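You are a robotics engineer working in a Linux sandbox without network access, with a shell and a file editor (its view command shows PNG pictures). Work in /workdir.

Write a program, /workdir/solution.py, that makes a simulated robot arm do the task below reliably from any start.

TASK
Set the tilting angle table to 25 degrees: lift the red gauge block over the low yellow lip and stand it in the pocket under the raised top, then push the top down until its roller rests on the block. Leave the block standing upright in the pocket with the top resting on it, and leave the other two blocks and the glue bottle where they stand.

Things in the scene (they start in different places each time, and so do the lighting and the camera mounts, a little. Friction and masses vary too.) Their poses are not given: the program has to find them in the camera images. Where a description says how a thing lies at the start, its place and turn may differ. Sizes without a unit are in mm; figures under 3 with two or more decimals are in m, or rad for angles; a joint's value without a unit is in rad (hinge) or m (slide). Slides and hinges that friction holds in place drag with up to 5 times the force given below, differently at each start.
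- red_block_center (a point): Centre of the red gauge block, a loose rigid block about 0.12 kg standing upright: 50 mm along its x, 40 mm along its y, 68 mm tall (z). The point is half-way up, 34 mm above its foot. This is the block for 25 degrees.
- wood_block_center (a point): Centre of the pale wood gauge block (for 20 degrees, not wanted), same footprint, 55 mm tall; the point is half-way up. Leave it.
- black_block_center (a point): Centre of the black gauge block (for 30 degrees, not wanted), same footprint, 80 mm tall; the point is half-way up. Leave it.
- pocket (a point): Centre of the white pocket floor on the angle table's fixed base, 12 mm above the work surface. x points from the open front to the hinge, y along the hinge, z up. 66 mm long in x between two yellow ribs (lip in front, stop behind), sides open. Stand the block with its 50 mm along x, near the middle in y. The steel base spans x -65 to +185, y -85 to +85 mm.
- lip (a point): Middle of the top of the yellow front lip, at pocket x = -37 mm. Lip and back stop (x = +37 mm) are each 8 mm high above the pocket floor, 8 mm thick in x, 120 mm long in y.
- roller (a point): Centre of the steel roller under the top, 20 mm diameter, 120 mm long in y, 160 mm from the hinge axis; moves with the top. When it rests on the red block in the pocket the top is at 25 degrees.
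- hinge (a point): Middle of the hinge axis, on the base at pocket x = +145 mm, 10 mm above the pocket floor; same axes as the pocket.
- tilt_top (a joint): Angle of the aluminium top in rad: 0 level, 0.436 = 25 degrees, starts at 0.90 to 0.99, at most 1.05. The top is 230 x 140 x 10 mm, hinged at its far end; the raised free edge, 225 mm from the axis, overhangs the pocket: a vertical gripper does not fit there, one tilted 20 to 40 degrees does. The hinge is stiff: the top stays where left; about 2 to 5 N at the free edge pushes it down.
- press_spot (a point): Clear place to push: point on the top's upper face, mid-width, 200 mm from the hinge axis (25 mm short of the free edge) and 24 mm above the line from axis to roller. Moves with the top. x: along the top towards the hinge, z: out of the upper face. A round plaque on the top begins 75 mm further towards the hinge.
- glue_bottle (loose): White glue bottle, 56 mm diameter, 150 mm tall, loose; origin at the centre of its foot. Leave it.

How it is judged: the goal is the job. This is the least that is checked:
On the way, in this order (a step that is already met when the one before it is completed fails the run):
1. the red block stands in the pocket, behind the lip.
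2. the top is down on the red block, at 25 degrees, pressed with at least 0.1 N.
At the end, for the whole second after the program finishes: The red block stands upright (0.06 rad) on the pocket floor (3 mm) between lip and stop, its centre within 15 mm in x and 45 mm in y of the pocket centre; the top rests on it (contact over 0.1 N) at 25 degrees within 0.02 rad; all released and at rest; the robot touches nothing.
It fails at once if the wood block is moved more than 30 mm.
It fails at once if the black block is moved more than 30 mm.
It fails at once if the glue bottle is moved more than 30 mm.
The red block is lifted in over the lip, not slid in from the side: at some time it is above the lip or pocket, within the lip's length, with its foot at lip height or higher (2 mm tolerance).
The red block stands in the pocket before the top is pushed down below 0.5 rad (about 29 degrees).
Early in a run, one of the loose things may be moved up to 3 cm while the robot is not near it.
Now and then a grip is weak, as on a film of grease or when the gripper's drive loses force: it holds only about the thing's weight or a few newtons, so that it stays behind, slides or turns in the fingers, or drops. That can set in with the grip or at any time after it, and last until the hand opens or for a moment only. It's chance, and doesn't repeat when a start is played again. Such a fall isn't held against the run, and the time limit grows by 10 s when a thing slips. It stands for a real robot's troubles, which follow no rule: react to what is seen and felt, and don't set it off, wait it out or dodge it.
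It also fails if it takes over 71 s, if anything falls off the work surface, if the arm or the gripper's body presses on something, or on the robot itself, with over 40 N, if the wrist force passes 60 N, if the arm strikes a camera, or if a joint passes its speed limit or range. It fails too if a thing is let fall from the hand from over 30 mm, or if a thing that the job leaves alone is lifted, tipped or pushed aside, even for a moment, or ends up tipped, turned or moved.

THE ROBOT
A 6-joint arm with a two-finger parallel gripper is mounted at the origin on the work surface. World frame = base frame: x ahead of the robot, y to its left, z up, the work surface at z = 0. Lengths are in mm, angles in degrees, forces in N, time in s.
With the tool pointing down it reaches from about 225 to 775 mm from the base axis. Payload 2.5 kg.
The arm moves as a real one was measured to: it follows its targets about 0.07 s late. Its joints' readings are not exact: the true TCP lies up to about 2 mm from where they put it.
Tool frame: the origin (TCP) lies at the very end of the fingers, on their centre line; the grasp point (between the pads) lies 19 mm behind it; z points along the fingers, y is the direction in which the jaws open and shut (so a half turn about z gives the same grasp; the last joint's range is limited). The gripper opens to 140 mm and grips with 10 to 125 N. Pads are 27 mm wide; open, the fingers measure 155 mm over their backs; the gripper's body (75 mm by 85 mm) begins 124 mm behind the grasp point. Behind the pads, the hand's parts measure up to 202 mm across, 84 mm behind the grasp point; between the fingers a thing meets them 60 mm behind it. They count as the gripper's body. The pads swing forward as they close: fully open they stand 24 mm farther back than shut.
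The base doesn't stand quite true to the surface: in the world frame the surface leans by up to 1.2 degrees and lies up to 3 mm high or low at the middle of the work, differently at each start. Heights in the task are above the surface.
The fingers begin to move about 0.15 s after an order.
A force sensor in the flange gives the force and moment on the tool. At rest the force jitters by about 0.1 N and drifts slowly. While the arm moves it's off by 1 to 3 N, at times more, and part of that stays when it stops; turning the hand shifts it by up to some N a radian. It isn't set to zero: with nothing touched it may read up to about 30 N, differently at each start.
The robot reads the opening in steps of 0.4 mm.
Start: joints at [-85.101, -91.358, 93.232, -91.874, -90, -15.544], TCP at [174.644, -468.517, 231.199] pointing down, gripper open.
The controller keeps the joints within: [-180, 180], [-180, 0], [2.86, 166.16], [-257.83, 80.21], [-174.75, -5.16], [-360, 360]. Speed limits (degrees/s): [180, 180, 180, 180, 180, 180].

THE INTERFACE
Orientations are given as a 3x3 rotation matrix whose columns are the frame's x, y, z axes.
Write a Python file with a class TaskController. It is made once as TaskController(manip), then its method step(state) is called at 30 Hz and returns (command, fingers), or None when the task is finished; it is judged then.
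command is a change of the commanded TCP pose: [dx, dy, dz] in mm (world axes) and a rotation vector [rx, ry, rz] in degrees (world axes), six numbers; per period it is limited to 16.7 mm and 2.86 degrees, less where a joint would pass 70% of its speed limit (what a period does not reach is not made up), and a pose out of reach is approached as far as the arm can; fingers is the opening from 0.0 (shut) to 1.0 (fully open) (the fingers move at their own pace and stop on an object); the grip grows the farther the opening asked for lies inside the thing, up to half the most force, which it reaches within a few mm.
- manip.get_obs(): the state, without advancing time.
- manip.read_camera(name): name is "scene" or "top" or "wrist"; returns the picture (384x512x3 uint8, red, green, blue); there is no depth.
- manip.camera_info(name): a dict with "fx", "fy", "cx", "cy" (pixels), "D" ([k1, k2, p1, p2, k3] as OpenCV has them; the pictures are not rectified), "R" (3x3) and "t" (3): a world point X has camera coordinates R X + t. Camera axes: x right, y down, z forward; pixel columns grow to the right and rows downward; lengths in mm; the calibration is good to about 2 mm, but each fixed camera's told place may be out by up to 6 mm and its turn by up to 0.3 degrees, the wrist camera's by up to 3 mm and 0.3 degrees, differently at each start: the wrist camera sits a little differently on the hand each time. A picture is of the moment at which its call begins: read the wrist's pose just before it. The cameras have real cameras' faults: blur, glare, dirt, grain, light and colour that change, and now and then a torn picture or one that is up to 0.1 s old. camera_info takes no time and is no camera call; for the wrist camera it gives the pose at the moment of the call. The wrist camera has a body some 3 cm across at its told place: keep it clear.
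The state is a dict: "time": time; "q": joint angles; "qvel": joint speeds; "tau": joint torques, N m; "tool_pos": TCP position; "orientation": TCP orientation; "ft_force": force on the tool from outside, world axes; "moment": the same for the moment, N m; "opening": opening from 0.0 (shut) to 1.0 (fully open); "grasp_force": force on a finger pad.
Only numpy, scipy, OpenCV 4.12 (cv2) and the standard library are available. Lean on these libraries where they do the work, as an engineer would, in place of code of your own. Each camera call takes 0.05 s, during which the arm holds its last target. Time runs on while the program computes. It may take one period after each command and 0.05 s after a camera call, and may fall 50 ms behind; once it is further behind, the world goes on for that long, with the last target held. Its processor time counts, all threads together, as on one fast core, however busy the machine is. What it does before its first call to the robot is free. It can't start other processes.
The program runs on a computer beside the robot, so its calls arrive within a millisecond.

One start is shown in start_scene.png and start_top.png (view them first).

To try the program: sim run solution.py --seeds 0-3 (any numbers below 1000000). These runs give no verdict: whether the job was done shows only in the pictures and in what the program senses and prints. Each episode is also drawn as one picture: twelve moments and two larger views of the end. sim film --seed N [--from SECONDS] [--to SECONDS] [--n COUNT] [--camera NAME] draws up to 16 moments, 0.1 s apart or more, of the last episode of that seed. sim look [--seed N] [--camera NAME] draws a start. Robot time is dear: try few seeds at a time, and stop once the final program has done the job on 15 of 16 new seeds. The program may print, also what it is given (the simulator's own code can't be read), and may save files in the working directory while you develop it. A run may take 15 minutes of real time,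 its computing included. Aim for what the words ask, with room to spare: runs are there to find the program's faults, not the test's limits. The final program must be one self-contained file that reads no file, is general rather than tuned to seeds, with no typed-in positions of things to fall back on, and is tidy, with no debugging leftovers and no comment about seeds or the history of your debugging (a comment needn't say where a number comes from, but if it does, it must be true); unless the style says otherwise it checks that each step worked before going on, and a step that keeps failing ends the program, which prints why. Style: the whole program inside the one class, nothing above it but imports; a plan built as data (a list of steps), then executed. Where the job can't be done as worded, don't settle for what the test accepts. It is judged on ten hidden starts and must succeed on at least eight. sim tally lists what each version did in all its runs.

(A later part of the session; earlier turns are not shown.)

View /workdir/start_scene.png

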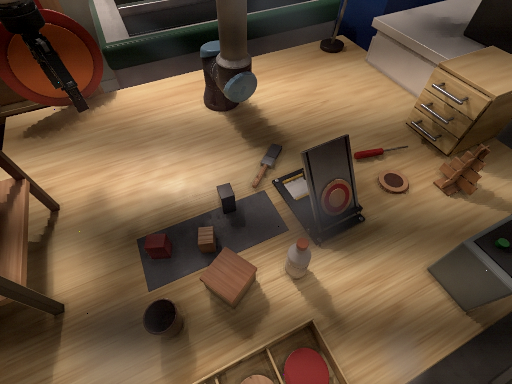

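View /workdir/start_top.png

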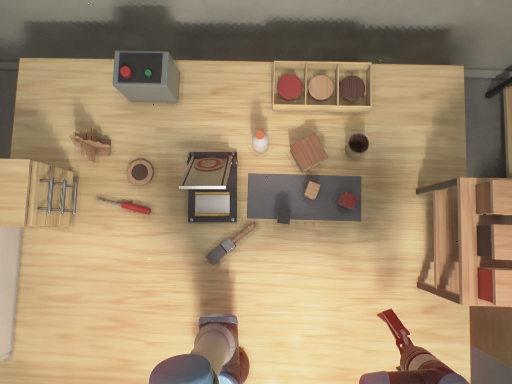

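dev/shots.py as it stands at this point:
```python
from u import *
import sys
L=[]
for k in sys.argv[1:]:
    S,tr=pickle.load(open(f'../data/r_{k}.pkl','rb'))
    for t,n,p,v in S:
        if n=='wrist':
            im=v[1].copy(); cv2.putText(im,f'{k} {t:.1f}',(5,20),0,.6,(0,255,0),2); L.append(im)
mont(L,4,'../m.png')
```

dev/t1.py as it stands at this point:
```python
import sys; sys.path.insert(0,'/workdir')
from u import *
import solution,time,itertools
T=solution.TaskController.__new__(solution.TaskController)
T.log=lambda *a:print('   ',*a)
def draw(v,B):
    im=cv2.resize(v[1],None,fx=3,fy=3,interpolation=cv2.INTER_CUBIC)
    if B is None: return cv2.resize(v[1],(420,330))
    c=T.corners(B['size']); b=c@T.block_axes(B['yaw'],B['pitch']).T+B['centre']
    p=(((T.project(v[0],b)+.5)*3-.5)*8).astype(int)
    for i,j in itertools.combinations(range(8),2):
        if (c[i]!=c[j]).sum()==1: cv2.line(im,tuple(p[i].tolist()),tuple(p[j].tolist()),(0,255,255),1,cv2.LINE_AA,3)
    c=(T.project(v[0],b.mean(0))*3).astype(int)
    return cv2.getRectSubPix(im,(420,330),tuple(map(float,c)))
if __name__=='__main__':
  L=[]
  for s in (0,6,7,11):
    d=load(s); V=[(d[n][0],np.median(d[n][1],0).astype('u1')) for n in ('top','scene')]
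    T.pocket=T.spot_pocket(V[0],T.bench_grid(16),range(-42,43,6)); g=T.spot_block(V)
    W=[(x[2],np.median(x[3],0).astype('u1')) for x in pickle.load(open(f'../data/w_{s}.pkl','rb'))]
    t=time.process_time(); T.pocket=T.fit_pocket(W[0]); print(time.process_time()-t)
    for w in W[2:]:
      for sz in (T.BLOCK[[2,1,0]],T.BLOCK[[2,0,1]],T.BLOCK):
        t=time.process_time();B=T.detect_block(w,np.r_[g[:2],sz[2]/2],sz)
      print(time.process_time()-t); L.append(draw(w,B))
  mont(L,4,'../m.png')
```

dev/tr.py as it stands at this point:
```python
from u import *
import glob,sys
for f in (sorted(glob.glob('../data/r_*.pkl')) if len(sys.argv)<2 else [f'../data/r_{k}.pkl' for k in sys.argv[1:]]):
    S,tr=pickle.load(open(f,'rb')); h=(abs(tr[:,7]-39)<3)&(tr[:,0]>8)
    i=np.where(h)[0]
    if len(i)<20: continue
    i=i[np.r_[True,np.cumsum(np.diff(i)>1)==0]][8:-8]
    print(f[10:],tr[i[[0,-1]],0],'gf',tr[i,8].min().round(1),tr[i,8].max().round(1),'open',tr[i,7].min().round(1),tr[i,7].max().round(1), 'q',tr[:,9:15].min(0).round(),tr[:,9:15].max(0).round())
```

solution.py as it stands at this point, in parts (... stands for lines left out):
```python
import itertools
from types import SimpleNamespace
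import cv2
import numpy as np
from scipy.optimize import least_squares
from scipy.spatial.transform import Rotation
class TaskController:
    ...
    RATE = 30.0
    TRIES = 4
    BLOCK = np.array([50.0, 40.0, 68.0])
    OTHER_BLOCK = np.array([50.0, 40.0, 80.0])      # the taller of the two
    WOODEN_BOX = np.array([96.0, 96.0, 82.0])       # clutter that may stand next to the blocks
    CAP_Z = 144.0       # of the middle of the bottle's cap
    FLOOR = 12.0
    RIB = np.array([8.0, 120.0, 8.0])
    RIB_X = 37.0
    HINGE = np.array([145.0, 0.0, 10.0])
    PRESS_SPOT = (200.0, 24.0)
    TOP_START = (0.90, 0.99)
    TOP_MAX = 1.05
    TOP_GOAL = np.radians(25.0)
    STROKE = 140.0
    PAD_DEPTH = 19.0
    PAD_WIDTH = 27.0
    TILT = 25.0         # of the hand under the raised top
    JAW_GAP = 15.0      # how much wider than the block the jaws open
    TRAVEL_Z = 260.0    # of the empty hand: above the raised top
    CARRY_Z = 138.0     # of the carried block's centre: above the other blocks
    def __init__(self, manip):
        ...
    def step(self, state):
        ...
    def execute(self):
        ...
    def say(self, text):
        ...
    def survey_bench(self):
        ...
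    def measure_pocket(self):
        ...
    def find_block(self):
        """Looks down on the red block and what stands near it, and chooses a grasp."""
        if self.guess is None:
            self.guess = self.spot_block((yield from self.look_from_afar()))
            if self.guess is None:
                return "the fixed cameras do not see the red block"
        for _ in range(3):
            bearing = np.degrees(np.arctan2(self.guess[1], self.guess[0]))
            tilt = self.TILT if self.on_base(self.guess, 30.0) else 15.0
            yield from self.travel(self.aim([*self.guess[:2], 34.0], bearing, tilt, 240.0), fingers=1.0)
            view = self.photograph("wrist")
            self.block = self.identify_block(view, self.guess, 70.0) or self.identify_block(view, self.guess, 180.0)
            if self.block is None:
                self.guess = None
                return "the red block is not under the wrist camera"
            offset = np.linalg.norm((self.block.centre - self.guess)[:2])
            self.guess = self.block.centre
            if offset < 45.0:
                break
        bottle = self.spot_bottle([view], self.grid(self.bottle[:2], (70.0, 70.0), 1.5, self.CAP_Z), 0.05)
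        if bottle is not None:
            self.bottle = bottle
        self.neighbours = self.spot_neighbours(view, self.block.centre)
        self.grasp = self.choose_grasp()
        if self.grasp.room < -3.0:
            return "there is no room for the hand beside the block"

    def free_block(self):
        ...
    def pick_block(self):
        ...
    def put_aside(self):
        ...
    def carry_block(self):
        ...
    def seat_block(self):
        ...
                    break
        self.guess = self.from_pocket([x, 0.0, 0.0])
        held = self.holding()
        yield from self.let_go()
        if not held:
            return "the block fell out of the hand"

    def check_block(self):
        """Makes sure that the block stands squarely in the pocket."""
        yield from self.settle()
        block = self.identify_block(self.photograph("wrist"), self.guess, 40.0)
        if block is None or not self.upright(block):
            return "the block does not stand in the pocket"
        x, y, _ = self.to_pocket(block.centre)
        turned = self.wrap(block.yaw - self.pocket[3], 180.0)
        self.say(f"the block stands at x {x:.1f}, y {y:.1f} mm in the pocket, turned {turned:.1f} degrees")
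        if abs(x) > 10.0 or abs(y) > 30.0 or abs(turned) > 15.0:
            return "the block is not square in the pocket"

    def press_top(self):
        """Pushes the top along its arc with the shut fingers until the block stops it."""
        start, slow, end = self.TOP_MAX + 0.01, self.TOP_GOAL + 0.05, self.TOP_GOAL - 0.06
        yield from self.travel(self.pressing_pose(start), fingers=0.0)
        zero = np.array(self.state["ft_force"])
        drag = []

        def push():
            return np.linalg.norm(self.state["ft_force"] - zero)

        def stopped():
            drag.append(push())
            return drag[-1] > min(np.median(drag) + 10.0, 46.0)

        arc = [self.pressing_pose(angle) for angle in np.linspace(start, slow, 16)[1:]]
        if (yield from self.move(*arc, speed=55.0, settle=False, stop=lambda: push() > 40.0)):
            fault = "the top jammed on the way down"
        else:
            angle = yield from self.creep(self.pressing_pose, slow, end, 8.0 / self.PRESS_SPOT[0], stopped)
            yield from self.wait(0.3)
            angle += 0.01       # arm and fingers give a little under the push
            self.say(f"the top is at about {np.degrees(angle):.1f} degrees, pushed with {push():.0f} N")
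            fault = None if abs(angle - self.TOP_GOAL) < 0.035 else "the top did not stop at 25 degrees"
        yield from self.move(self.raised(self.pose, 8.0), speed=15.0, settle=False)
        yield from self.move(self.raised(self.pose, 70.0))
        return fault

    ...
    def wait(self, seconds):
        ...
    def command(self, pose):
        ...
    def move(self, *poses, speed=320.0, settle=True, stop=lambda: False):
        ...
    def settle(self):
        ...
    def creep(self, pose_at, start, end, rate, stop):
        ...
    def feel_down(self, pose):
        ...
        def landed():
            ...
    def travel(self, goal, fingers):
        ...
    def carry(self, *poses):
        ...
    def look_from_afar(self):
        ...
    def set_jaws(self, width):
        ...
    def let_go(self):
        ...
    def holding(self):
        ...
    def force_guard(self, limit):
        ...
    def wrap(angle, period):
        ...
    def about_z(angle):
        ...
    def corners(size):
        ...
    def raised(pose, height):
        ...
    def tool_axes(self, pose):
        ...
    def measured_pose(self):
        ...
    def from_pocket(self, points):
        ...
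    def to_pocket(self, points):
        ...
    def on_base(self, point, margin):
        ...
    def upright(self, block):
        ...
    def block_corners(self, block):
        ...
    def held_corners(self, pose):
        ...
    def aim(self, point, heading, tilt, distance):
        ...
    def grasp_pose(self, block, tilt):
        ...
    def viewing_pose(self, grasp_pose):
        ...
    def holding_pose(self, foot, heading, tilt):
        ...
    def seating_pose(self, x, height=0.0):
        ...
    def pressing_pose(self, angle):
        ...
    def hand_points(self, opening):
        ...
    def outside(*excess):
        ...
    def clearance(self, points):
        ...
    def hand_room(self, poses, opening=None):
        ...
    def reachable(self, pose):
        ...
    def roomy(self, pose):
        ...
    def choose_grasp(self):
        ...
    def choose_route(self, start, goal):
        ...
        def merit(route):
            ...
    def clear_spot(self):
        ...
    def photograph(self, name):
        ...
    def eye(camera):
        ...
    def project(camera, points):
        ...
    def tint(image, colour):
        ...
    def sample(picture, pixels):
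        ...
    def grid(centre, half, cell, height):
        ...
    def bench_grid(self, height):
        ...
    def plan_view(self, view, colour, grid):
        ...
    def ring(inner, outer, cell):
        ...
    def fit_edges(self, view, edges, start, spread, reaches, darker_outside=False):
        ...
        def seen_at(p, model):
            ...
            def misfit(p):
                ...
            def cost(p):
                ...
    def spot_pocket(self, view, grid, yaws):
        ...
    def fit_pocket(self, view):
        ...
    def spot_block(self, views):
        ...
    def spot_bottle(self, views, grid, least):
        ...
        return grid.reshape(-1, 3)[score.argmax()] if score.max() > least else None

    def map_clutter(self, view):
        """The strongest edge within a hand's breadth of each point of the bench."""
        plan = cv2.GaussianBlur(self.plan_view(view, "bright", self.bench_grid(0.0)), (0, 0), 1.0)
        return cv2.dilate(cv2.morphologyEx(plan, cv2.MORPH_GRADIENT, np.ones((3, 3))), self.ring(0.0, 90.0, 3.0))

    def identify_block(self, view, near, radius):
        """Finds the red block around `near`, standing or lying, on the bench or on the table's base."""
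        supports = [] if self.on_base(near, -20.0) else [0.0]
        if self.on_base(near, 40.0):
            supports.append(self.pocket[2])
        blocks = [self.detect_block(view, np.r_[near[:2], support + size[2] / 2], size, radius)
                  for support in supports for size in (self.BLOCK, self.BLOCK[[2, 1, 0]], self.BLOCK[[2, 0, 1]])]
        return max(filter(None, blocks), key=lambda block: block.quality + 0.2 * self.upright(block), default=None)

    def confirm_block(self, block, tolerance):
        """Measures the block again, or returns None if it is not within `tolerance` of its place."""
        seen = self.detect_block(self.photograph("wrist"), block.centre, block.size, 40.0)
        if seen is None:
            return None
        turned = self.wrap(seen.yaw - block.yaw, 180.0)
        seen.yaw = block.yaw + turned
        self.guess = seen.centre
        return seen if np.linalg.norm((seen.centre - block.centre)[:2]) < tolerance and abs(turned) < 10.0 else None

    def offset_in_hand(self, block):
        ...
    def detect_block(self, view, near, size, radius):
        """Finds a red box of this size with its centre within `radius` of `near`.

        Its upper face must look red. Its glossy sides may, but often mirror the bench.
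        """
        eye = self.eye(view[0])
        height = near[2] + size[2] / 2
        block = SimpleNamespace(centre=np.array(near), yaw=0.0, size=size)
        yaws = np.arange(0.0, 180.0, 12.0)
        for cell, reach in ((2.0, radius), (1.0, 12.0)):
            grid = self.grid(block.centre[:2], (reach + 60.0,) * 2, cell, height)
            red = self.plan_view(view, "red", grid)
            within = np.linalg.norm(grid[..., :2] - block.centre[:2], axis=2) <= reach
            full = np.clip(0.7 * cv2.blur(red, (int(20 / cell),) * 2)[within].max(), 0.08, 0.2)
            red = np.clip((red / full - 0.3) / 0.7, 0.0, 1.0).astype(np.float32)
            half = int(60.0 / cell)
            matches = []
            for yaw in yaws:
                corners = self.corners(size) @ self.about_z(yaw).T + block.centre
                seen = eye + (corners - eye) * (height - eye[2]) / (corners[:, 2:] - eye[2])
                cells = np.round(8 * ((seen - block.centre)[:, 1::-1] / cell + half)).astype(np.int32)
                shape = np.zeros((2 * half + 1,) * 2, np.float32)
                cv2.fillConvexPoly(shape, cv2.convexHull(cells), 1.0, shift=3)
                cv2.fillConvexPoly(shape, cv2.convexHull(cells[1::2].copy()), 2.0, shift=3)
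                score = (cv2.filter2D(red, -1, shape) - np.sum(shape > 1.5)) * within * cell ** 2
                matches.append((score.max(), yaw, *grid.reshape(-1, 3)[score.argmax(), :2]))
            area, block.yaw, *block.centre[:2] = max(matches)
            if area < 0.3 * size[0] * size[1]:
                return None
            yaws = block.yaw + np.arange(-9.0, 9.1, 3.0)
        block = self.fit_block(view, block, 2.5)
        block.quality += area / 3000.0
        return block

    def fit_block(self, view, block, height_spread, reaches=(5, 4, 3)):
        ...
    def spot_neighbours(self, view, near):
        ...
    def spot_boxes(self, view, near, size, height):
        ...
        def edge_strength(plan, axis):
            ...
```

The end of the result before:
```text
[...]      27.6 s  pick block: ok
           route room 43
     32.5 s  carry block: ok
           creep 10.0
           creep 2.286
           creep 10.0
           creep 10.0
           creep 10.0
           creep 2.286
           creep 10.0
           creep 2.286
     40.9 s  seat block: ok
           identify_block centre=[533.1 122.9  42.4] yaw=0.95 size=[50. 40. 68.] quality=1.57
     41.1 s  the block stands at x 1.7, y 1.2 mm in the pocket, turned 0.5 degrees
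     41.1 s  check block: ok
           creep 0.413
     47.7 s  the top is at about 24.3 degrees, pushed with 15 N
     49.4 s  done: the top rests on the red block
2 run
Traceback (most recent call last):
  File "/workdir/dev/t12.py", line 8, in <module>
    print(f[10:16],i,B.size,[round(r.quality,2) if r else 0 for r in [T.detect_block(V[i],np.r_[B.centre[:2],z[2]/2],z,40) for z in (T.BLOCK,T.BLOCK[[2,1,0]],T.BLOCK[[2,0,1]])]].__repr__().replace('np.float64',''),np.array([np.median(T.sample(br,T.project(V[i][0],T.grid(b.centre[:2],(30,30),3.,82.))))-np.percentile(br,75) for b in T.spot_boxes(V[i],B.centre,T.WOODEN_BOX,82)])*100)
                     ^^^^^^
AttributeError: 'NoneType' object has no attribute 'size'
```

```bash
cd /workdir; sim run solution.py --seeds 300-307 | grep -v -E ": ok|printed" | sed 's/(forces.*limit)//'
```

```text
seed 300: ran (30.66 s, 0.97 s of it while the program computed)
  peaks : {'wrist_N': 17.04, 'joint_speed': 0.55}
     21.3 s  the block stands at x -0.5, y -1.4 mm in the pocket, turned -0.2 degrees
     27.7 s  the top is at about 24.7 degrees, pushed with 17 N
     29.4 s  done: the top rests on the red block
seed 301: ran (30.46 s, 0.97 s of it while the program computed)
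  peaks : {'wrist_N': 16.52, 'joint_speed': 0.56}
     21.5 s  the block stands at x 0.8, y 2.0 mm in the pocket, turned -1.0 degrees
     27.5 s  the top is at about 25.6 degrees, pushed with 16 N
     29.2 s  done: the top rests on the red block
seed 302: ran (32.06 s, 1.18 s of it while the program computed)
  peaks : {'wrist_N': 15.92, 'joint_speed': 0.63}
     22.8 s  the block stands at x -0.3, y 0.1 mm in the pocket, turned -0.5 degrees
     29.1 s  the top is at about 24.9 degrees, pushed with 16 N
     30.8 s  done: the top rests on the red block
seed 303: ran (32.78 s, 1.1 s of it while the program computed)
  peaks : {'wrist_N': 17.16, 'joint_speed': 0.62}
     23.3 s  the block stands at x 0.4, y -0.6 mm in the pocket, turned 1.3 degrees
     29.9 s  the top is at about 24.6 degrees, pushed with 16 N
     31.5 s  done: the top rests on the red block
seed 304: ran (31.29 s, 1.11 s of it while the program computed)
  peaks : {'wrist_N': 16.25, 'joint_speed': 0.56}
     22.0 s  the block stands at x 1.9, y 1.3 mm in the pocket, turned 1.4 degrees
     28.4 s  the top is at about 24.9 degrees, pushed with 16 N
     30.0 s  done: the top rests on the red block
seed 305: ran (49.48 s, 1.09 s of it while the program computed)
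  peaks : {'wrist_N': 16.86, 'joint_speed': 0.6}
     40.4 s  the block stands at x 1.9, y -0.1 mm in the pocket, turned -1.0 degrees
     46.5 s  the top is at about 25.4 degrees, pushed with 15 N
     48.2 s  done: the top rests on the red block
seed 306: ran (70.28 s, 2.73 s of it while the program computed)
  peaks : {'wrist_N': 11.23, 'joint_speed': 0.43}
     27.4 s  check block: the block does not stand in the pocket
     41.3 s  check block: the block does not stand in the pocket
     55.0 s  check block: the block does not stand in the pocket
     68.8 s  check block: the block does not stand in the pocket
     68.8 s  giving up, 'check block' keeps failing: the block does not stand in the pocket
seed 307: ran (30.81 s, 1.09 s of it while the program computed)
  peaks : {'wrist_N': 15.75, 'joint_speed': 0.61}
     21.6 s  the block stands at x 1.4, y -2.2 mm in the pocket, turned -0.9 degrees
     27.9 s  the top is at about 25.2 degrees, pushed with 16 N
     29.5 s  done: the top rests on the red block
seed 300 drawn, picture: /workdir/pics/film_118_300.png
seed 301 drawn, picture: /workdir/pics/film_118_301.png
seed 302 drawn, picture: /workdir/pics/film_118_302.png
seed 303 drawn, picture: /workdir/pics/film_118_303.png
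seed 304 drawn, picture: /workdir/pics/film_118_304.png
seed 305 drawn, picture: /workdir/pics/film_118_305.png
seed 306 drawn, picture: /workdir/pics/film_118_306.png
seed 307 drawn, picture: /workdir/pics/film_118_307.png
8 run
```

```bash
cd /workdir; python3 dev/mk.py; sed 's/TRIES = 4/TRIES = 1/' dev/run.py > dev/run1.py; sim run dev/run1.py --seeds 306 2>&1 | cut -c1-190 | tee log.txt; cd dev; K=$(awk '/key/{print $2}' ../log.txt); python3 shots.py $K
```

View /workdir/m.png

```text
seed 306: ran (28.93 s, 0.98 s of it while the program computed)
  peaks (forces smoothed over 0.04 s; joint_speed as a share of its limit): {'wrist_N': 9.42, 'joint_speed': 0.43}
  printed:
    key 91352
      0.0 s  survey bench: ok
           fit_pocket [499.5  50.1  15.8  13.5]
      5.0 s  measure pocket: ok
           identify_block centre=[ 549.2 -445.4   32.9] yaw=135.8 size=[50. 40. 68.] quality=1.47
           spot_neighbours []
           choose_grasp heading=-44.2 tilt=25.0 size=[50. 40. 68.] room=247.35 merit=117.5 final=1.0 turn=0.0
      6.6 s  find block: ok
      6.6 s  free block: ok
           confirm_block centre=[ 549.8 -444.4   31.8] yaw=-45.9 size=[50. 40. 68.] quality=1.59
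           confirm_block centre=[ 550.2 -444.5   29.6] yaw=-45.78 size=[50. 40. 68.] quality=1.43
           slip [ 0.2 -1.2 -6.7] 0.82
           slip [-0.2 -1.1 -8. ] 0.89
     12.8 s  pick block: ok
           route room 44
     18.2 s  carry block: ok
           creep 10.0
           creep 2.714
           creep 10.0
           creep 2.714
           creep 10.0
           creep 2.286
           creep 10.0
           creep 2.714
     27.2 s  seat block: ok
           identify_block None
     27.5 s  check block: the block does not stand in the pocket
     27.5 s  giving up, 'check block' keeps failing: the block does not stand in the pocket
seed 306 drawn, picture: /workdir/pics/film_119_306.png
1 run
```

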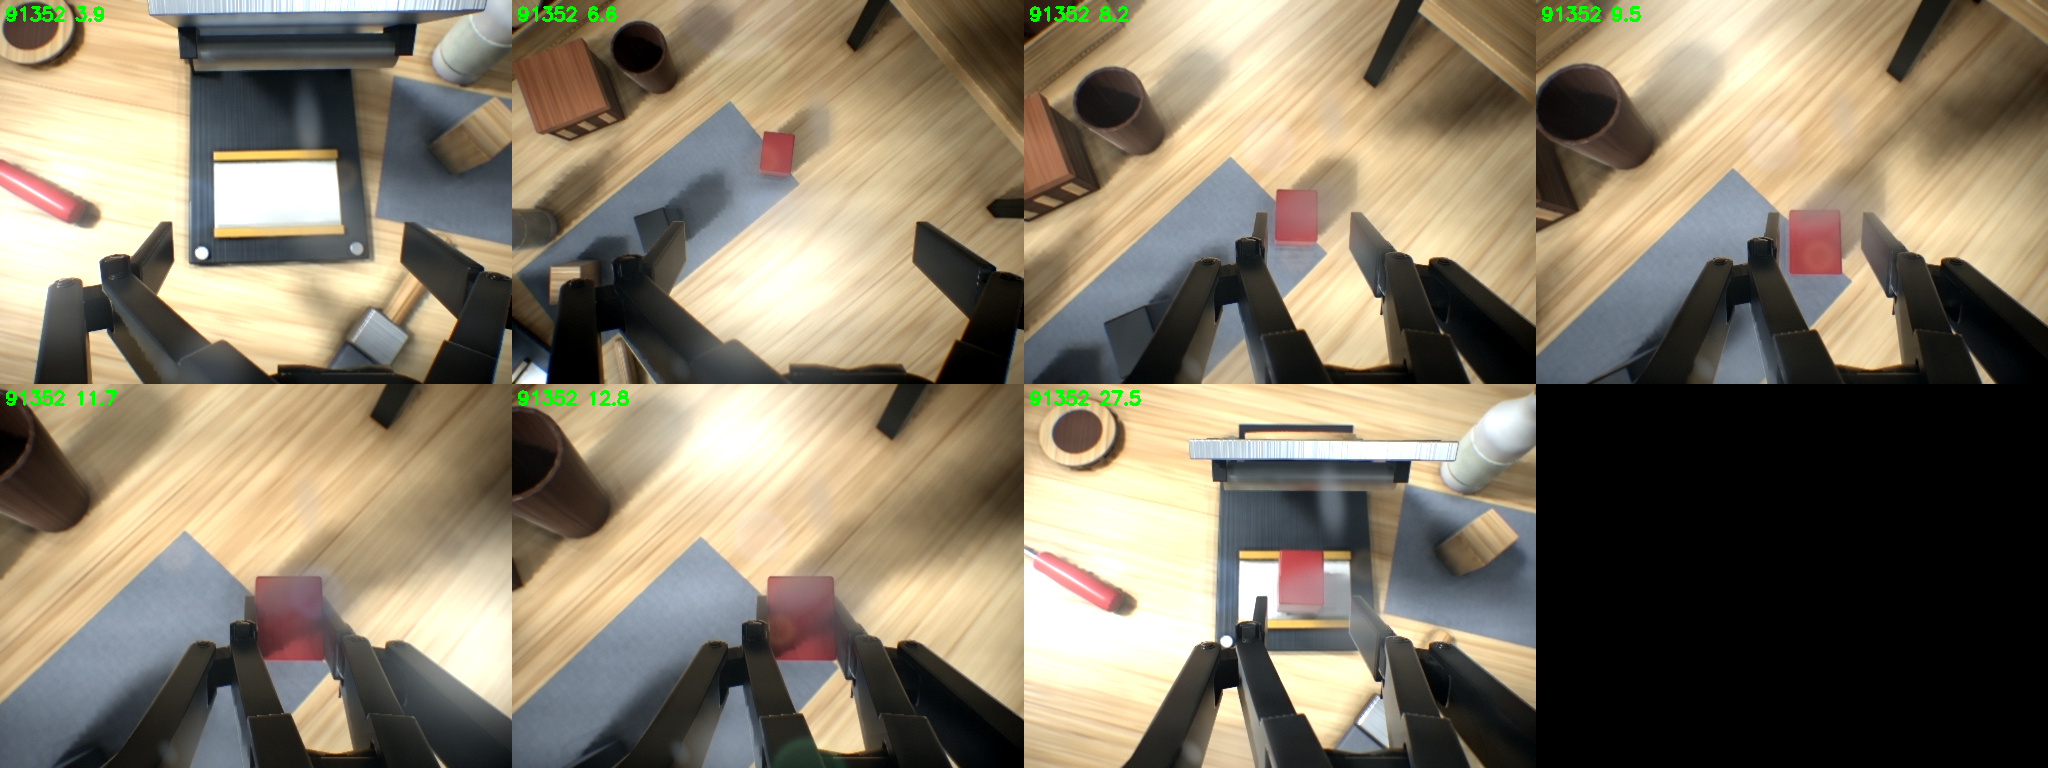

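```bash
cd /workdir; python3 - <<'E'
s=open('solution.py').read()
def rep(a,b):
    global s
    assert s.count(a)==1,(s.count(a),a); s=s.replace(a,b)
a=s.index("    def check_block"); b=s.index("    def press_top")
s=s[:a]+'''    def check_block(self):
        """Makes sure that the block stands squarely in the pocket. Glare or dirt
        on the lens can spoil one view, so a bad verdict needs three."""
        start = self.pose
        for shift in ([0.0, 0.0, 0.0], [-15.0, 45.0, 45.0], [-15.0, -30.0, 70.0]):
            yield from self.move(start + np.r_[self.about_z(self.pocket[3]) @ shift, 0.0, 0.0])
            block = self.identify_block(self.photograph("wrist"), self.guess, 40.0)
            if block is None or not self.upright(block):
                continue
            x, y, _ = self.to_pocket(block.centre)
            turned = self.wrap(block.yaw - self.pocket[3], 180.0)
            self.say(f"the block stands at x {x:.1f}, y {y:.1f} mm in the pocket, turned {turned:.1f} degrees")
            if abs(x) < 10.0 and abs(y) < 30.0 and abs(turned) < 15.0:
                return None
        return "the block does not stand squarely in the pocket"

'''+s[b:]
rep('''        """Finds a red box of this size with its centre within `radius` of `near`.

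        Its upper face must look red. Its glossy sides may, but often mirror the bench.
        """
''','''        """Finds a red box of this size with its centre within `radius` of `near`.
        Where glare has washed out part of it, a pale red will do."""
        return self.match_block(view, near, size, radius, 0.2) or self.match_block(view, near, size, radius, 0.07)

    def match_block(self, view, near, size, radius, redness):
        """The block's upper face must look red. Its glossy sides may, but often mirror the bench."""
''')
rep("[within].max(), 0.08, 0.2)","[within].max(), 0.07, redness)")
open('solution.py','w').write(s)
E
cd dev; cat > t13.py <<'E'
from t1 import *
import glob
bad=0
for f in sorted(glob.glob('../data/r_*.pkl')):
    S,_=pickle.load(open(f,'rb')); V=[(s[3][0],s[3][1].astype('f')) for s in S]
    T.pocket=T.spot_pocket(V[0],T.bench_grid(12),range(-42,43,6)); T.pocket=T.fit_pocket(V[2])
    g=S[3][2][:3]+T.tool_axes(S[3][2])[:,2]*240; B=T.identify_block(V[3],g,70)
    P=T.identify_block(V[-1],T.pocket[:3],40); E=T.identify_block(V[2],T.pocket[:3],40)
    # same picture with the red washed half out
    W=(V[-1][0],V[-1][1]*.45+.55*215); Q=T.identify_block(W,T.pocket[:3],40)
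    d=lambda b:None if b is None else (b.size[2],T.to_pocket(b.centre)[:2].round(1),round(float(b.quality),2))
    far=T.identify_block(V[3],g+[0,-150,0],70)
    print(f[10:16],B.size[2],'pocket',d(P),'washed',d(Q),'empty',d(E),'far',None if far is None else (round(float(far.quality),2),round(np.linalg.norm(far.centre-B.centre))))
E
python3 t13.py | sed 's/np.float64//g; s/array//g'
```

```text
103214 68.0 pocket ((68.0), ([2.7, 1.3]), 1.39) washed ((68.0), ([2.4, 1.3]), 1.32) empty None far None
108916 68.0 pocket ((68.0), ([-3.1,  1.6]), 1.54) washed ((68.0), ([-3.1,  1.6]), 1.49) empty None far None
109665 68.0 pocket None washed None empty None far None
111272 68.0 pocket ((68.0), ([3. , 0.5]), 1.47) washed ((68.0), ([3. , 0.6]), 1.34) empty None far None
111724 68.0 pocket ((68.0), ([-1.5, -0.4]), 1.62) washed ((68.0), ([-1.5, -0.4]), 1.5) empty None far None
115029 68.0 pocket ((68.0), ([-1. ,  1.2]), 1.49) washed ((68.0), ([-1. ,  1.2]), 1.18) empty None far None
116769 68.0 pocket ((68.0), ([0.6, 1.9]), 1.33) washed None empty None far None
118696 68.0 pocket ((68.0), ([-1. ,  0.4]), 1.09) washed ((68.0), ([-1.2,  0.4]), 1.07) empty None far None
123293 68.0 pocket ((68.0), ([1.4, 2.4]), 1.56) washed ((68.0), ([1.4, 2.4]), 1.43) empty None far None
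123700 68.0 pocket ((68.0), ([-1.4,  1.5]), 1.29) washed ((68.0), ([-1.4,  1.5]), 1.09) empty None far None
133002 68.0 pocket ((68.0), ([0.6, 0.5]), 1.45) washed ((68.0), ([0.2, 0.3]), 1.22) empty None far None
133156 68.0 pocket ((68.0), ([0.8, 0.1]), 1.56) washed ((68.0), ([0.6, 0.1]), 1.44) empty None far None
141327 68.0 pocket ((68.0), ([-0.6,  2.6]), 1.34) washed ((68.0), ([-0.6,  2.6]), 1.29) empty None far None
146831 68.0 pocket ((68.0), ([-0.1,  1.7]), 1.48) washed ((68.0), ([-0. ,  1.7]), 1.42) empty None far None
82554. 68.0 pocket ((68.0), ([-0.8,  1.9]), 1.48) washed ((68.0), ([-0.8,  1.9]), 1.4) empty None far None
87356. 68.0 pocket ((68.0), ([0.5, 2.1]), 1.5) washed ((68.0), ([0.5, 2.1]), 1.3) empty None far None
89872. 68.0 pocket ((68.0), ([0.2, 1.7]), 1.49) washed ((68.0), ([0.2, 1.7]), 1.47) empty None far (1.86, 153)
90042. 68.0 pocket ((68.0), ([1.7, 1.2]), 1.57) washed ((68.0), ([1.8, 1.3]), 1.29) empty None far None
91352. 68.0 pocket ((68.0), ([-0.6, -1.8]), 1.66) washed None empty None far None
95673. 68.0 pocket ((68.0), ([-0.5,  2.6]), 1.45) washed ((68.0), ([-0.5,  2.7]), 1.29) empty None far None
97992. 68.0 pocket ((68.0), ([-0.5, -1.5]), 1.53) washed ((68.0), ([-0.5, -1.5]), 1.49) empty None far None
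99186. 68.0 pocket ((68.0), ([ 0.1, -0.3]), 1.52) washed ((68.0), ([ 0.1, -0.3]), 1.46) empty None far None
```

```bash
cd /workdir; python3 - <<'E'
s=open('solution.py').read()
def rep(a,b):
    global s
    assert s.count(a)==1,(s.count(a),a); s=s.replace(a,b)
rep("""                cv2.fillConvexPoly(shape, cv2.convexHull(cells), 1.0, shift=3)
""","""                cv2.polylines(shape, [cv2.convexHull(cells)], True, -1.0, int(24.0 / cell), shift=3)
                cv2.fillConvexPoly(shape, cv2.convexHull(cells), 1.0, shift=3)
""")
rep('''"""The block's upper face must look red. Its glossy sides may, but often mirror the bench."""''','''"""The block's upper face must look red and its surroundings must not.
        Its glossy sides may do either, as they often mirror the bench."""''')
open('solution.py','w').write(s)
E
cd dev; python3 t13.py | sed 's/np.float64//g; s/array//g'; cat > t14.py <<'E'
from t1 import *
import glob
# every saved pre-grasp look, and the overviews of fallen blocks
n=0;bad=[]
for f in sorted(glob.glob('../data/r_*.pkl')):
    S,_=pickle.load(open(f,'rb')); V=[(s[3][0],s[3][1].astype('f')) for s in S]
    T.pocket=T.spot_pocket(V[0],T.bench_grid(12),range(-42,43,6))
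    g=S[3][2][:3]+T.tool_axes(S[3][2])[:,2]*240; B=T.identify_block(V[3],g,70)
    if '109665' in f or '99186' in f:
        for i in (8,9,10,11):
            g=S[i][2][:3]+T.tool_axes(S[i][2])[:,2]*(240 if i<10 else 120); b=T.identify_block(V[i],g,70) or T.identify_block(V[i],g,180); print(f[10:16],i,b and (b.size,b.centre,round(b.quality,2)))
    for i in (4,5):
        if i<len(S) and S[i][2][2]<170:
            b=T.detect_block(V[i],B.centre,T.BLOCK,40); n+=1; bad.append(99 if b is None else np.linalg.norm((b.centre-B.centre)[:2]))
print(n,np.sort(bad)[-4:])
E
python3 t14.py
```

```text
103214 68.0 pocket ((68.0), ([2.7, 1.3]), 1.39) washed ((68.0), ([2.4, 1.3]), 1.32) empty None far None
108916 68.0 pocket ((68.0), ([-3.1,  1.6]), 1.53) washed ((68.0), ([-3.1,  1.6]), 1.49) empty None far None
109665 68.0 pocket None washed None empty None far None
111272 68.0 pocket ((68.0), ([3. , 0.6]), 1.46) washed ((68.0), ([3. , 0.6]), 1.34) empty None far None
111724 68.0 pocket ((68.0), ([-1.5, -0.4]), 1.61) washed ((68.0), ([-1.5, -0.4]), 1.5) empty None far None
115029 68.0 pocket ((68.0), ([-1. ,  1.2]), 1.49) washed ((68.0), ([-1. ,  1.2]), 1.18) empty None far None
116769 68.0 pocket ((68.0), ([0.6, 1.9]), 1.33) washed None empty None far None
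118696 68.0 pocket ((68.0), ([-1. ,  0.4]), 1.09) washed ((68.0), ([-1.2,  0.4]), 1.07) empty None far None
123293 68.0 pocket ((68.0), ([1.4, 2.4]), 1.57) washed ((68.0), ([1.4, 2.4]), 1.43) empty None far None
123700 68.0 pocket ((68.0), ([-1.4,  1.5]), 1.28) washed ((68.0), ([-1.4,  1.5]), 1.09) empty None far None
133002 68.0 pocket ((68.0), ([0.6, 0.5]), 1.46) washed ((68.0), ([0.3, 0.3]), 1.23) empty None far None
133156 68.0 pocket ((68.0), ([0.8, 0.1]), 1.56) washed ((68.0), ([0.6, 0.1]), 1.44) empty None far None
141327 68.0 pocket ((68.0), ([-0.6,  2.6]), 1.33) washed ((68.0), ([-0.6,  2.6]), 1.29) empty None far None
146831 68.0 pocket ((68.0), ([-0. ,  1.7]), 1.49) washed ((68.0), ([-0.1,  1.7]), 1.42) empty None far None
82554. 68.0 pocket ((68.0), ([-0.8,  1.9]), 1.48) washed ((68.0), ([-0.8,  1.9]), 1.4) empty None far None
87356. 68.0 pocket ((68.0), ([0.5, 2.1]), 1.49) washed ((68.0), ([0.5, 2.1]), 1.3) empty None far None
89872. 68.0 pocket ((68.0), ([0.2, 1.7]), 1.49) washed ((68.0), ([0.2, 1.7]), 1.47) empty None far (1.02, 165)
90042. 68.0 pocket ((68.0), ([1.7, 1.2]), 1.57) washed ((68.0), ([1.8, 1.3]), 1.29) empty None far None
91352. 68.0 pocket ((68.0), ([-0.6, -1.8]), 1.66) washed None empty None far None
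95673. 68.0 pocket ((68.0), ([-0.5,  2.6]), 1.45) washed ((68.0), ([-0.5,  2.7]), 1.29) empty None far None
97992. 68.0 pocket ((68.0), ([-0.5, -1.5]), 1.53) washed ((68.0), ([-0.5, -1.5]), 1.49) empty None far None
99186. 68.0 pocket ((68.0), ([ 0.1, -0.3]), 1.52) washed ((68.0), ([ 0.1, -0.3]), 1.46) empty None far None
109665 8 (array([68., 50., 40.]), array([ 643.81, -221.43,   19.77]), np.float64(1.85))
109665 9 (array([68., 50., 40.]), array([ 643.55, -221.72,   20.42]), np.float64(1.74))
109665 10 (array([68., 50., 40.]), array([ 642.89, -222.86,   18.59]), np.float64(1.91))
109665 11 (array([68., 50., 40.]), array([ 642.83, -222.93,   18.34]), np.float64(1.74))
99186. 8 (array([50., 40., 68.]), array([494.47,  -8.61,  33.59]), np.float64(1.15))
99186. 9 (array([68., 50., 40.]), array([489.83,   0.8 ,  19.39]), np.float64(2.09))
99186. 10 (array([68., 50., 40.]), array([490.1 ,   0.9 ,  19.27]), np.float64(1.98))
99186. 11 (array([68., 50., 40.]), array([489.89,   1.14,  18.28]), np.float64(2.0))
42 [5.04 5.09 5.48 5.57]
```

```bash
cd /workdir; python3 - <<'E'
s=open('solution.py').read()
def rep(a,b):
    global s
    assert s.count(a)==1,(s.count(a),a); s=s.replace(a,b)
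rep("self.identify_block(view, self.guess, 70.0) or self.identify_block(view, self.guess, 180.0)","self.identify_block(view, self.guess, 70.0, 180.0)")
a=s.index("    def identify_block"); b=s.index("    def confirm_block")
s=s[:a]+'''    def identify_block(self, view, near, *radii):
        """Finds the red block around `near`, standing or lying, on the bench or on the
        table's base. The search widens through `radii` until a good match turns up."""
        supports = [] if self.on_base(near, -20.0) else [0.0]
        if self.on_base(near, 40.0):
            supports.append(self.pocket[2])
        sizes = (self.BLOCK, self.BLOCK[[2, 1, 0]], self.BLOCK[[2, 0, 1]])
        blocks = []
        for radius in radii:
            blocks += filter(None, (self.detect_block(view, np.r_[near[:2], support + size[2] / 2], size, radius)
                                    for support in supports for size in sizes))
            if any(block.quality > 1.35 for block in blocks):
                break
        return max(blocks, key=lambda block: block.quality + 0.2 * self.upright(block), default=None)

'''+s[b:]
open('solution.py','w').write(s)
E
awk 'length>120' solution.py; F='grep -v -E :.ok|printed|drawn'; sim run solution.py --seeds 306 | $F; python3 dev/mk.py 2.4; sim run dev/run.py --seeds 1 | cut -c1-150 | grep -v -E "confirm|creep|slip|route|drawn"
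```

```text
seed 306: ran (36.85 s, 1.3 s of it while the program computed)
  peaks (forces smoothed over 0.04 s; joint_speed as a share of its limit): {'wrist_N': 16.61, 'joint_speed': 0.54}
     27.9 s  the block stands at x -0.5, y -1.8 mm in the pocket, turned -1.4 degrees
     33.9 s  the top is at about 25.7 degrees, pushed with 17 N
     35.5 s  done: the top rests on the red block
1 run
seed 1: ran (71.83 s, 2.15 s of it while the program computed)
  peaks (forces smoothed over 0.04 s; joint_speed as a share of its limit): {'wrist_N': 22.86, 'joint_speed': 0.61}
  printed:
    key 95673
      0.0 s  survey bench: ok
           fit_pocket [605.7 123.3  11.9  16.3]
      5.5 s  measure pocket: ok
           identify_block centre=[ 660.5 -310.8   33.2] yaw=60.43 size=[50. 40. 68.] quality=1.57
           spot_neighbours []
           choose_grasp heading=60.43 tilt=25.0 size=[50. 40. 68.] room=151.85 merit=114.81 final=1.0 turn=0.0
      7.0 s  find block: ok
      7.0 s  free block: ok
     14.0 s  pick block: ok
     18.0 s  carry block: the block fell out of the hand
           identify_block centre=[510.7 -29.1  19.6] yaw=144.89 size=[68. 50. 40.] quality=1.92
           identify_block centre=[510.  -28.5  19.7] yaw=144.66 size=[68. 50. 40.] quality=1.97
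           spot_neighbours ['centre=[560.8 -10.5  40. ] yaw=90.0 size=[50. 40. 80.]']
           choose_grasp heading=54.66 tilt=5.0 size=[50. 68. 40.] room=0.92 merit=-3.93 final=0.0 turn=0.0
     20.7 s  find block: ok
           clear_spot [409.  45.   0.]
           choose_grasp heading=-35.12 tilt=45.0 size=[68. 50. 40.] room=102.94 merit=110.34 final=0.0 turn=90.0
           clear_spot [409.  45.   0.]
           choose_grasp heading=10.17 tilt=25.0 size=[50. 40. 68.] room=105.65 merit=116.15 final=1.0 turn=0.0
     48.2 s  free block: ok
     54.9 s  pick block: ok
     58.6 s  carry block: ok
     62.3 s  seat block: ok
           identify_block centre=[605.2 126.   43.8] yaw=17.69 size=[50. 40. 68.] quality=1.52
     62.8 s  the block stands at x 0.3, y 2.8 mm in the pocket, turned 1.4 degrees
     62.8 s  check block: ok
     68.9 s  the top is at about 25.6 degrees, pushed with 14 N
     70.5 s  press top: ok
     70.5 s  done: the top rests on the red block
1 run
```

```bash
cd /workdir; md5sum solution.py; sim run solution.py --seeds 400-407 | grep -v -E ": ok|printed" | sed 's/(forces.*limit)//'
```

```text
724481401767c11f00ab3fd6d9f260e5  solution.py
seed 400: ran (31.48 s, 1.2 s of it while the program computed)
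  peaks : {'wrist_N': 15.54, 'joint_speed': 0.54}
     22.1 s  the block stands at x 0.1, y 0.3 mm in the pocket, turned -0.5 degrees
     28.6 s  the top is at about 24.8 degrees, pushed with 15 N
     30.2 s  done: the top rests on the red block
seed 401: ran (30.71 s, 1.19 s of it while the program computed)
  peaks : {'wrist_N': 15.91, 'joint_speed': 0.54}
     21.3 s  the block stands at x 0.6, y 1.0 mm in the pocket, turned -2.0 degrees
     27.8 s  the top is at about 24.7 degrees, pushed with 16 N
     29.4 s  done: the top rests on the red block
seed 402: ran (33.03 s, 1.12 s of it while the program computed)
  peaks : {'wrist_N': 14.83, 'joint_speed': 0.56}
     23.7 s  the block stands at x -0.3, y 1.8 mm in the pocket, turned 3.2 degrees
     30.1 s  the top is at about 24.9 degrees, pushed with 15 N
     31.7 s  done: the top rests on the red block
seed 403: ran (32.53 s, 1.12 s of it while the program computed)
  peaks : {'wrist_N': 16.92, 'joint_speed': 0.61}
     23.3 s  the block stands at x 0.6, y -1.6 mm in the pocket, turned 1.5 degrees
     29.6 s  the top is at about 25.2 degrees, pushed with 17 N
     31.2 s  done: the top rests on the red block
seed 404: ran (31.7 s, 1.08 s of it while the program computed)
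  peaks : {'wrist_N': 16.0, 'joint_speed': 0.55}
     21.9 s  the block stands at x 0.9, y -1.9 mm in the pocket, turned 3.5 degrees
     28.8 s  the top is at about 23.6 degrees, pushed with 16 N
     30.4 s  done: the top rests on the red block
seed 405: ran (33.68 s, 1.1 s of it while the program computed)
  peaks : {'wrist_N': 14.81, 'joint_speed': 0.62}
     24.1 s  the block stands at x -0.5, y -0.4 mm in the pocket, turned 1.3 degrees
     30.8 s  the top is at about 24.3 degrees, pushed with 15 N
     32.4 s  done: the top rests on the red block
seed 406: ran (29.8 s, 1.12 s of it while the program computed)
  peaks : {'wrist_N': 17.01, 'joint_speed': 0.52}
     21.0 s  the block stands at x 0.7, y -1.7 mm in the pocket, turned -1.5 degrees
     26.9 s  the top is at about 26.0 degrees, pushed with 17 N
     28.5 s  done: the top rests on the red block
seed 407: ran (31.72 s, 1.13 s of it while the program computed)
  peaks : {'wrist_N': 18.12, 'joint_speed': 0.6}
     21.8 s  the block stands at x -0.6, y 1.2 mm in the pocket, turned 0.4 degrees
     28.8 s  the top is at about 23.7 degrees, pushed with 18 N
     30.4 s  done: the top rests on the red block
seed 400 drawn, picture: /workdir/pics/film_129_400.png
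seed 401 drawn, picture: /workdir/pics/film_129_401.png
seed 402 drawn, picture: /workdir/pics/film_129_402.png
seed 403 drawn, picture: /workdir/pics/film_129_403.png
seed 404 drawn, picture: /workdir/pics/film_129_404.png
seed 405 drawn, picture: /workdir/pics/film_129_405.png
seed 406 drawn, picture: /workdir/pics/film_129_406.png
seed 407 drawn, picture: /workdir/pics/film_129_407.png
8 run
```

```bash
cd /workdir; sim run solution.py --seeds 408-415 | grep -v -E ": ok|printed" | sed 's/(forces.*limit)//'; python3 - <<'E'
import cv2,glob,numpy as np
L=[]
for s in range(400,416):
    im=cv2.imread(sorted(glob.glob(f'pics/film_*_{s}.png'))[-1])
    a,b=[cv2.resize(x[60:210,50:260],None,fx=1.2,fy=1.2,interpolation=cv2.INTER_CUBIC) for x in (im[:225,:300],im[450:675,900:])]
    t=np.hstack([a,b]); cv2.putText(t,str(s),(4,16),0,.55,(0,255,0),2); L.append(t)
cv2.imwrite('m.png',np.vstack([np.hstack(L[i:i+3]+[L[0]*0]*(3-len(L[i:i+3]))) for i in range(0,16,3)]))
E
```

View /workdir/m.png

```text
seed 408: ran (39.02 s, 1.2 s of it while the program computed)
  peaks : {'wrist_N': 16.33, 'joint_speed': 0.56}
     29.9 s  the block stands at x 0.3, y 2.6 mm in the pocket, turned 0.8 degrees
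     36.1 s  the top is at about 25.1 degrees, pushed with 16 N
     37.7 s  done: the top rests on the red block
seed 409: ran (31.41 s, 1.06 s of it while the program computed)
  peaks : {'wrist_N': 16.48, 'joint_speed': 0.56}
     22.1 s  the block stands at x 0.9, y 0.2 mm in the pocket, turned 1.6 degrees
     28.5 s  the top is at about 24.9 degrees, pushed with 16 N
     30.1 s  done: the top rests on the red block
seed 410: ran (33.33 s, 1.15 s of it while the program computed)
  peaks : {'wrist_N': 15.2, 'joint_speed': 0.62}
     24.2 s  the block stands at x -0.9, y -0.0 mm in the pocket, turned -0.5 degrees
     30.4 s  the top is at about 25.4 degrees, pushed with 14 N
     32.0 s  done: the top rests on the red block
seed 411: ran (31.24 s, 1.06 s of it while the program computed)
  peaks : {'wrist_N': 16.36, 'joint_speed': 0.55}
     21.6 s  the block stands at x -0.7, y 2.0 mm in the pocket, turned -1.2 degrees
     28.3 s  the top is at about 24.3 degrees, pushed with 15 N
     29.9 s  done: the top rests on the red block
seed 412: ran (32.21 s, 1.16 s of it while the program computed)
  peaks : {'wrist_N': 16.19, 'joint_speed': 0.59}
     22.7 s  the block stands at x 0.8, y 2.2 mm in the pocket, turned -0.7 degrees
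     29.3 s  the top is at about 24.4 degrees, pushed with 16 N
     30.9 s  done: the top rests on the red block
seed 413: ran (31.1 s, 1.05 s of it while the program computed)
  peaks : {'wrist_N': 16.02, 'joint_speed': 0.56}
     21.8 s  the block stands at x 1.0, y 2.3 mm in the pocket, turned -1.2 degrees
     28.2 s  the top is at about 24.7 degrees, pushed with 15 N
     29.8 s  done: the top rests on the red block
seed 414: ran (31.73 s, 1.08 s of it while the program computed)
  peaks : {'wrist_N': 16.21, 'joint_speed': 0.56}
     22.3 s  the block stands at x 1.1, y 1.8 mm in the pocket, turned 0.7 degrees
     28.8 s  the top is at about 24.7 degrees, pushed with 16 N
     30.4 s  done: the top rests on the red block
seed 415: ran (33.93 s, 1.52 s of it while the program computed)
  peaks : {'wrist_N': 15.03, 'joint_speed': 0.62}
     24.4 s  the block stands at x 0.9, y 2.0 mm in the pocket, turned -0.7 degrees
     31.0 s  the top is at about 24.4 degrees, pushed with 15 N
     32.6 s  done: the top rests on the red block
seed 408 drawn, picture: /workdir/pics/film_137_408.png
seed 409 drawn, picture: /workdir/pics/film_137_409.png
seed 410 drawn, picture: /workdir/pics/film_137_410.png
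seed 411 drawn, picture: /workdir/pics/film_137_411.png
seed 412 drawn, picture: /workdir/pics/film_137_412.png
seed 413 drawn, picture: /workdir/pics/film_137_413.png
seed 414 drawn, picture: /workdir/pics/film_137_414.png
seed 415 drawn, picture: /workdir/pics/film_137_415.png
8 run
```

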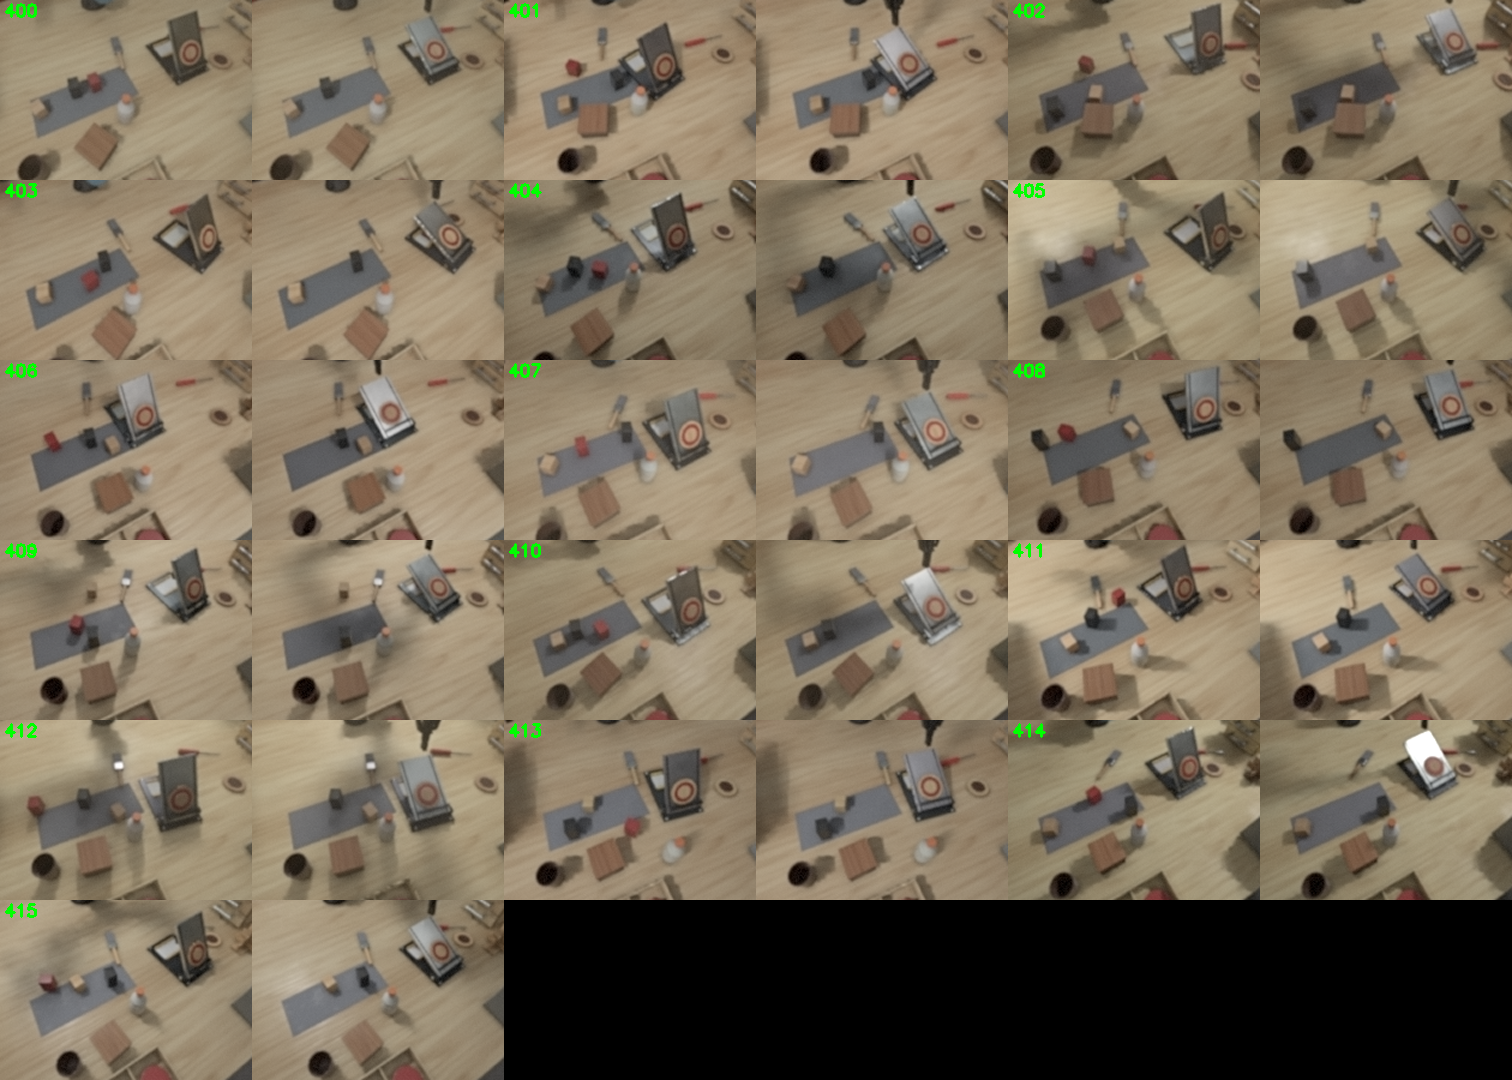

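```bash
cd /workdir; md5sum solution.py; grep -n -i -E "seed|debug|pickle|open\(|imwrite|self\.log" solution.py; python3 - <<'E'
import ast,re
s=open('solution.py').read(); t=ast.parse(s); print([type(n).__name__ for n in t.body])
c=t.body[-1]; names=[n.name for n in c.body if isinstance(n,ast.FunctionDef)]+[n.targets[0].id for n in c.body if isinstance(n,ast.Assign)]
print('unused:',[n for n in names if not re.search(r'self\.'+n+r'\b',s)])
E
sim tally solution.py | tail -30
```

```text
724481401767c11f00ab3fd6d9f260e5  solution.py
['Import', 'ImportFrom', 'Import', 'Import', 'ImportFrom', 'ImportFrom', 'ClassDef']
unused: ['__init__', 'step']
versions 1-13: 80 runs
version 14, dev/run.py: 1 runs, on seeds 2; peak wrist force 16 N, highest fall 21 mm, largest shift of a thing to be left alone 0 mm
version 15, dev/run.py: 4 runs, on seeds 16,19,26,29; peak wrist force 16 N, highest fall 0 mm, largest shift of a thing to be left alone 0 mm
version 16, dev/insp.py: 1 runs, on seeds 41; peak wrist force 16 N, highest fall 0 mm, largest shift of a thing to be left alone 0 mm
version 17, solution.py: 8 runs, on seeds 100-107; peak wrist force 18 N, highest fall 0 mm, largest shift of a thing to be left alone 0 mm
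version 18, dev/run.py: 4 runs, on seeds 100-102,105; peak wrist force 24 N, highest fall 0 mm, largest shift of a thing to be left alone 0 mm
version 19, solution.py: 8 runs, on seeds 200-207; peak wrist force 23 N, highest fall 4 mm, largest shift of a thing to be left alone 2 mm
version 20, dev/run.py: 2 runs, on seeds 205-206; peak wrist force 23 N, highest fall 0 mm, largest shift of a thing to be left alone 2 mm
version 21, dev/run.py: 2 runs, on seeds 205-206; peak wrist force 21 N, highest fall 0 mm, largest shift of a thing to be left alone 0 mm
version 22, solution.py: 8 runs, on seeds 300-307; peak wrist force 17 N, highest fall 0 mm, largest shift of a thing to be left alone 0 mm
version 23, dev/run1.py: 1 runs, on seeds 306; peak wrist force 9 N, highest fall 0 mm, largest shift of a thing to be left alone 0 mm
version 24, solution.py as it stands: 17 runs, on seeds 306,400-415; peak wrist force 18 N, highest fall 0 mm, largest shift of a thing to be left alone 0 mm
version 25, dev/run.py: 1 runs, on seeds 1; peak wrist force 23 N, highest fall 63 mm, largest shift of a thing to be left alone 0 mm
```

```bash
cd /workdir; sim tally | head -20; sim tally dev/run.py | head -20
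```

```text
versions 1-13: 80 runs
version 14, dev/run.py: 1 runs, on seeds 2; peak wrist force 16 N, highest fall 21 mm, largest shift of a thing to be left alone 0 mm
version 15, dev/run.py: 4 runs, on seeds 16,19,26,29; peak wrist force 16 N, highest fall 0 mm, largest shift of a thing to be left alone 0 mm
version 16, dev/insp.py: 1 runs, on seeds 41; peak wrist force 16 N, highest fall 0 mm, largest shift of a thing to be left alone 0 mm
version 17, solution.py: 8 runs, on seeds 100-107; peak wrist force 18 N, highest fall 0 mm, largest shift of a thing to be left alone 0 mm
version 18, dev/run.py: 4 runs, on seeds 100-102,105; peak wrist force 24 N, highest fall 0 mm, largest shift of a thing to be left alone 0 mm
version 19, solution.py: 8 runs, on seeds 200-207; peak wrist force 23 N, highest fall 4 mm, largest shift of a thing to be left alone 2 mm
version 20, dev/run.py: 2 runs, on seeds 205-206; peak wrist force 23 N, highest fall 0 mm, largest shift of a thing to be left alone 2 mm
version 21, dev/run.py: 2 runs, on seeds 205-206; peak wrist force 21 N, highest fall 0 mm, largest shift of a thing to be left alone 0 mm
version 22, solution.py: 8 runs, on seeds 300-307; peak wrist force 17 N, highest fall 0 mm, largest shift of a thing to be left alone 0 mm
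version 23, dev/run1.py: 1 runs, on seeds 306; peak wrist force 9 N, highest fall 0 mm, largest shift of a thing to be left alone 0 mm
version 24, solution.py as it stands: 17 runs, on seeds 306,400-415; peak wrist force 18 N, highest fall 0 mm, largest shift of a thing to be left alone 0 mm
version 25, dev/run.py: 1 runs, on seeds 1; peak wrist force 23 N, highest fall 63 mm, largest shift of a thing to be left alone 0 mm
versions 1-13: 80 runs
version 14, dev/run.py: 1 runs, on seeds 2; peak wrist force 16 N, highest fall 21 mm, largest shift of a thing to be left alone 0 mm
version 15, dev/run.py: 4 runs, on seeds 16,19,26,29; peak wrist force 16 N, highest fall 0 mm, largest shift of a thing to be left alone 0 mm
version 16, dev/insp.py: 1 runs, on seeds 41; peak wrist force 16 N, highest fall 0 mm, largest shift of a thing to be left alone 0 mm
version 17, solution.py: 8 runs, on seeds 100-107; peak wrist force 18 N, highest fall 0 mm, largest shift of a thing to be left alone 0 mm
version 18, dev/run.py: 4 runs, on seeds 100-102,105; peak wrist force 24 N, highest fall 0 mm, largest shift of a thing to be left alone 0 mm
version 19, solution.py: 8 runs, on seeds 200-207; peak wrist force 23 N, highest fall 4 mm, largest shift of a thing to be left alone 2 mm
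version 20, dev/run.py: 2 runs, on seeds 205-206; peak wrist force 23 N, highest fall 0 mm, largest shift of a thing to be left alone 2 mm
version 21, dev/run.py: 2 runs, on seeds 205-206; peak wrist force 21 N, highest fall 0 mm, largest shift of a thing to be left alone 0 mm
version 22, solution.py: 8 runs, on seeds 300-307; peak wrist force 17 N, highest fall 0 mm, largest shift of a thing to be left alone 0 mm
version 23, dev/run1.py: 1 runs, on seeds 306; peak wrist force 9 N, highest fall 0 mm, largest shift of a thing to be left alone 0 mm
version 24, solution.py: 17 runs, on seeds 306,400-415; peak wrist force 18 N, highest fall 0 mm, largest shift of a thing to be left alone 0 mm
version 25, dev/run.py as it stands: 1 runs, on seeds 1; peak wrist force 23 N, highest fall 63 mm, largest shift of a thing to be left alone 0 mm
```

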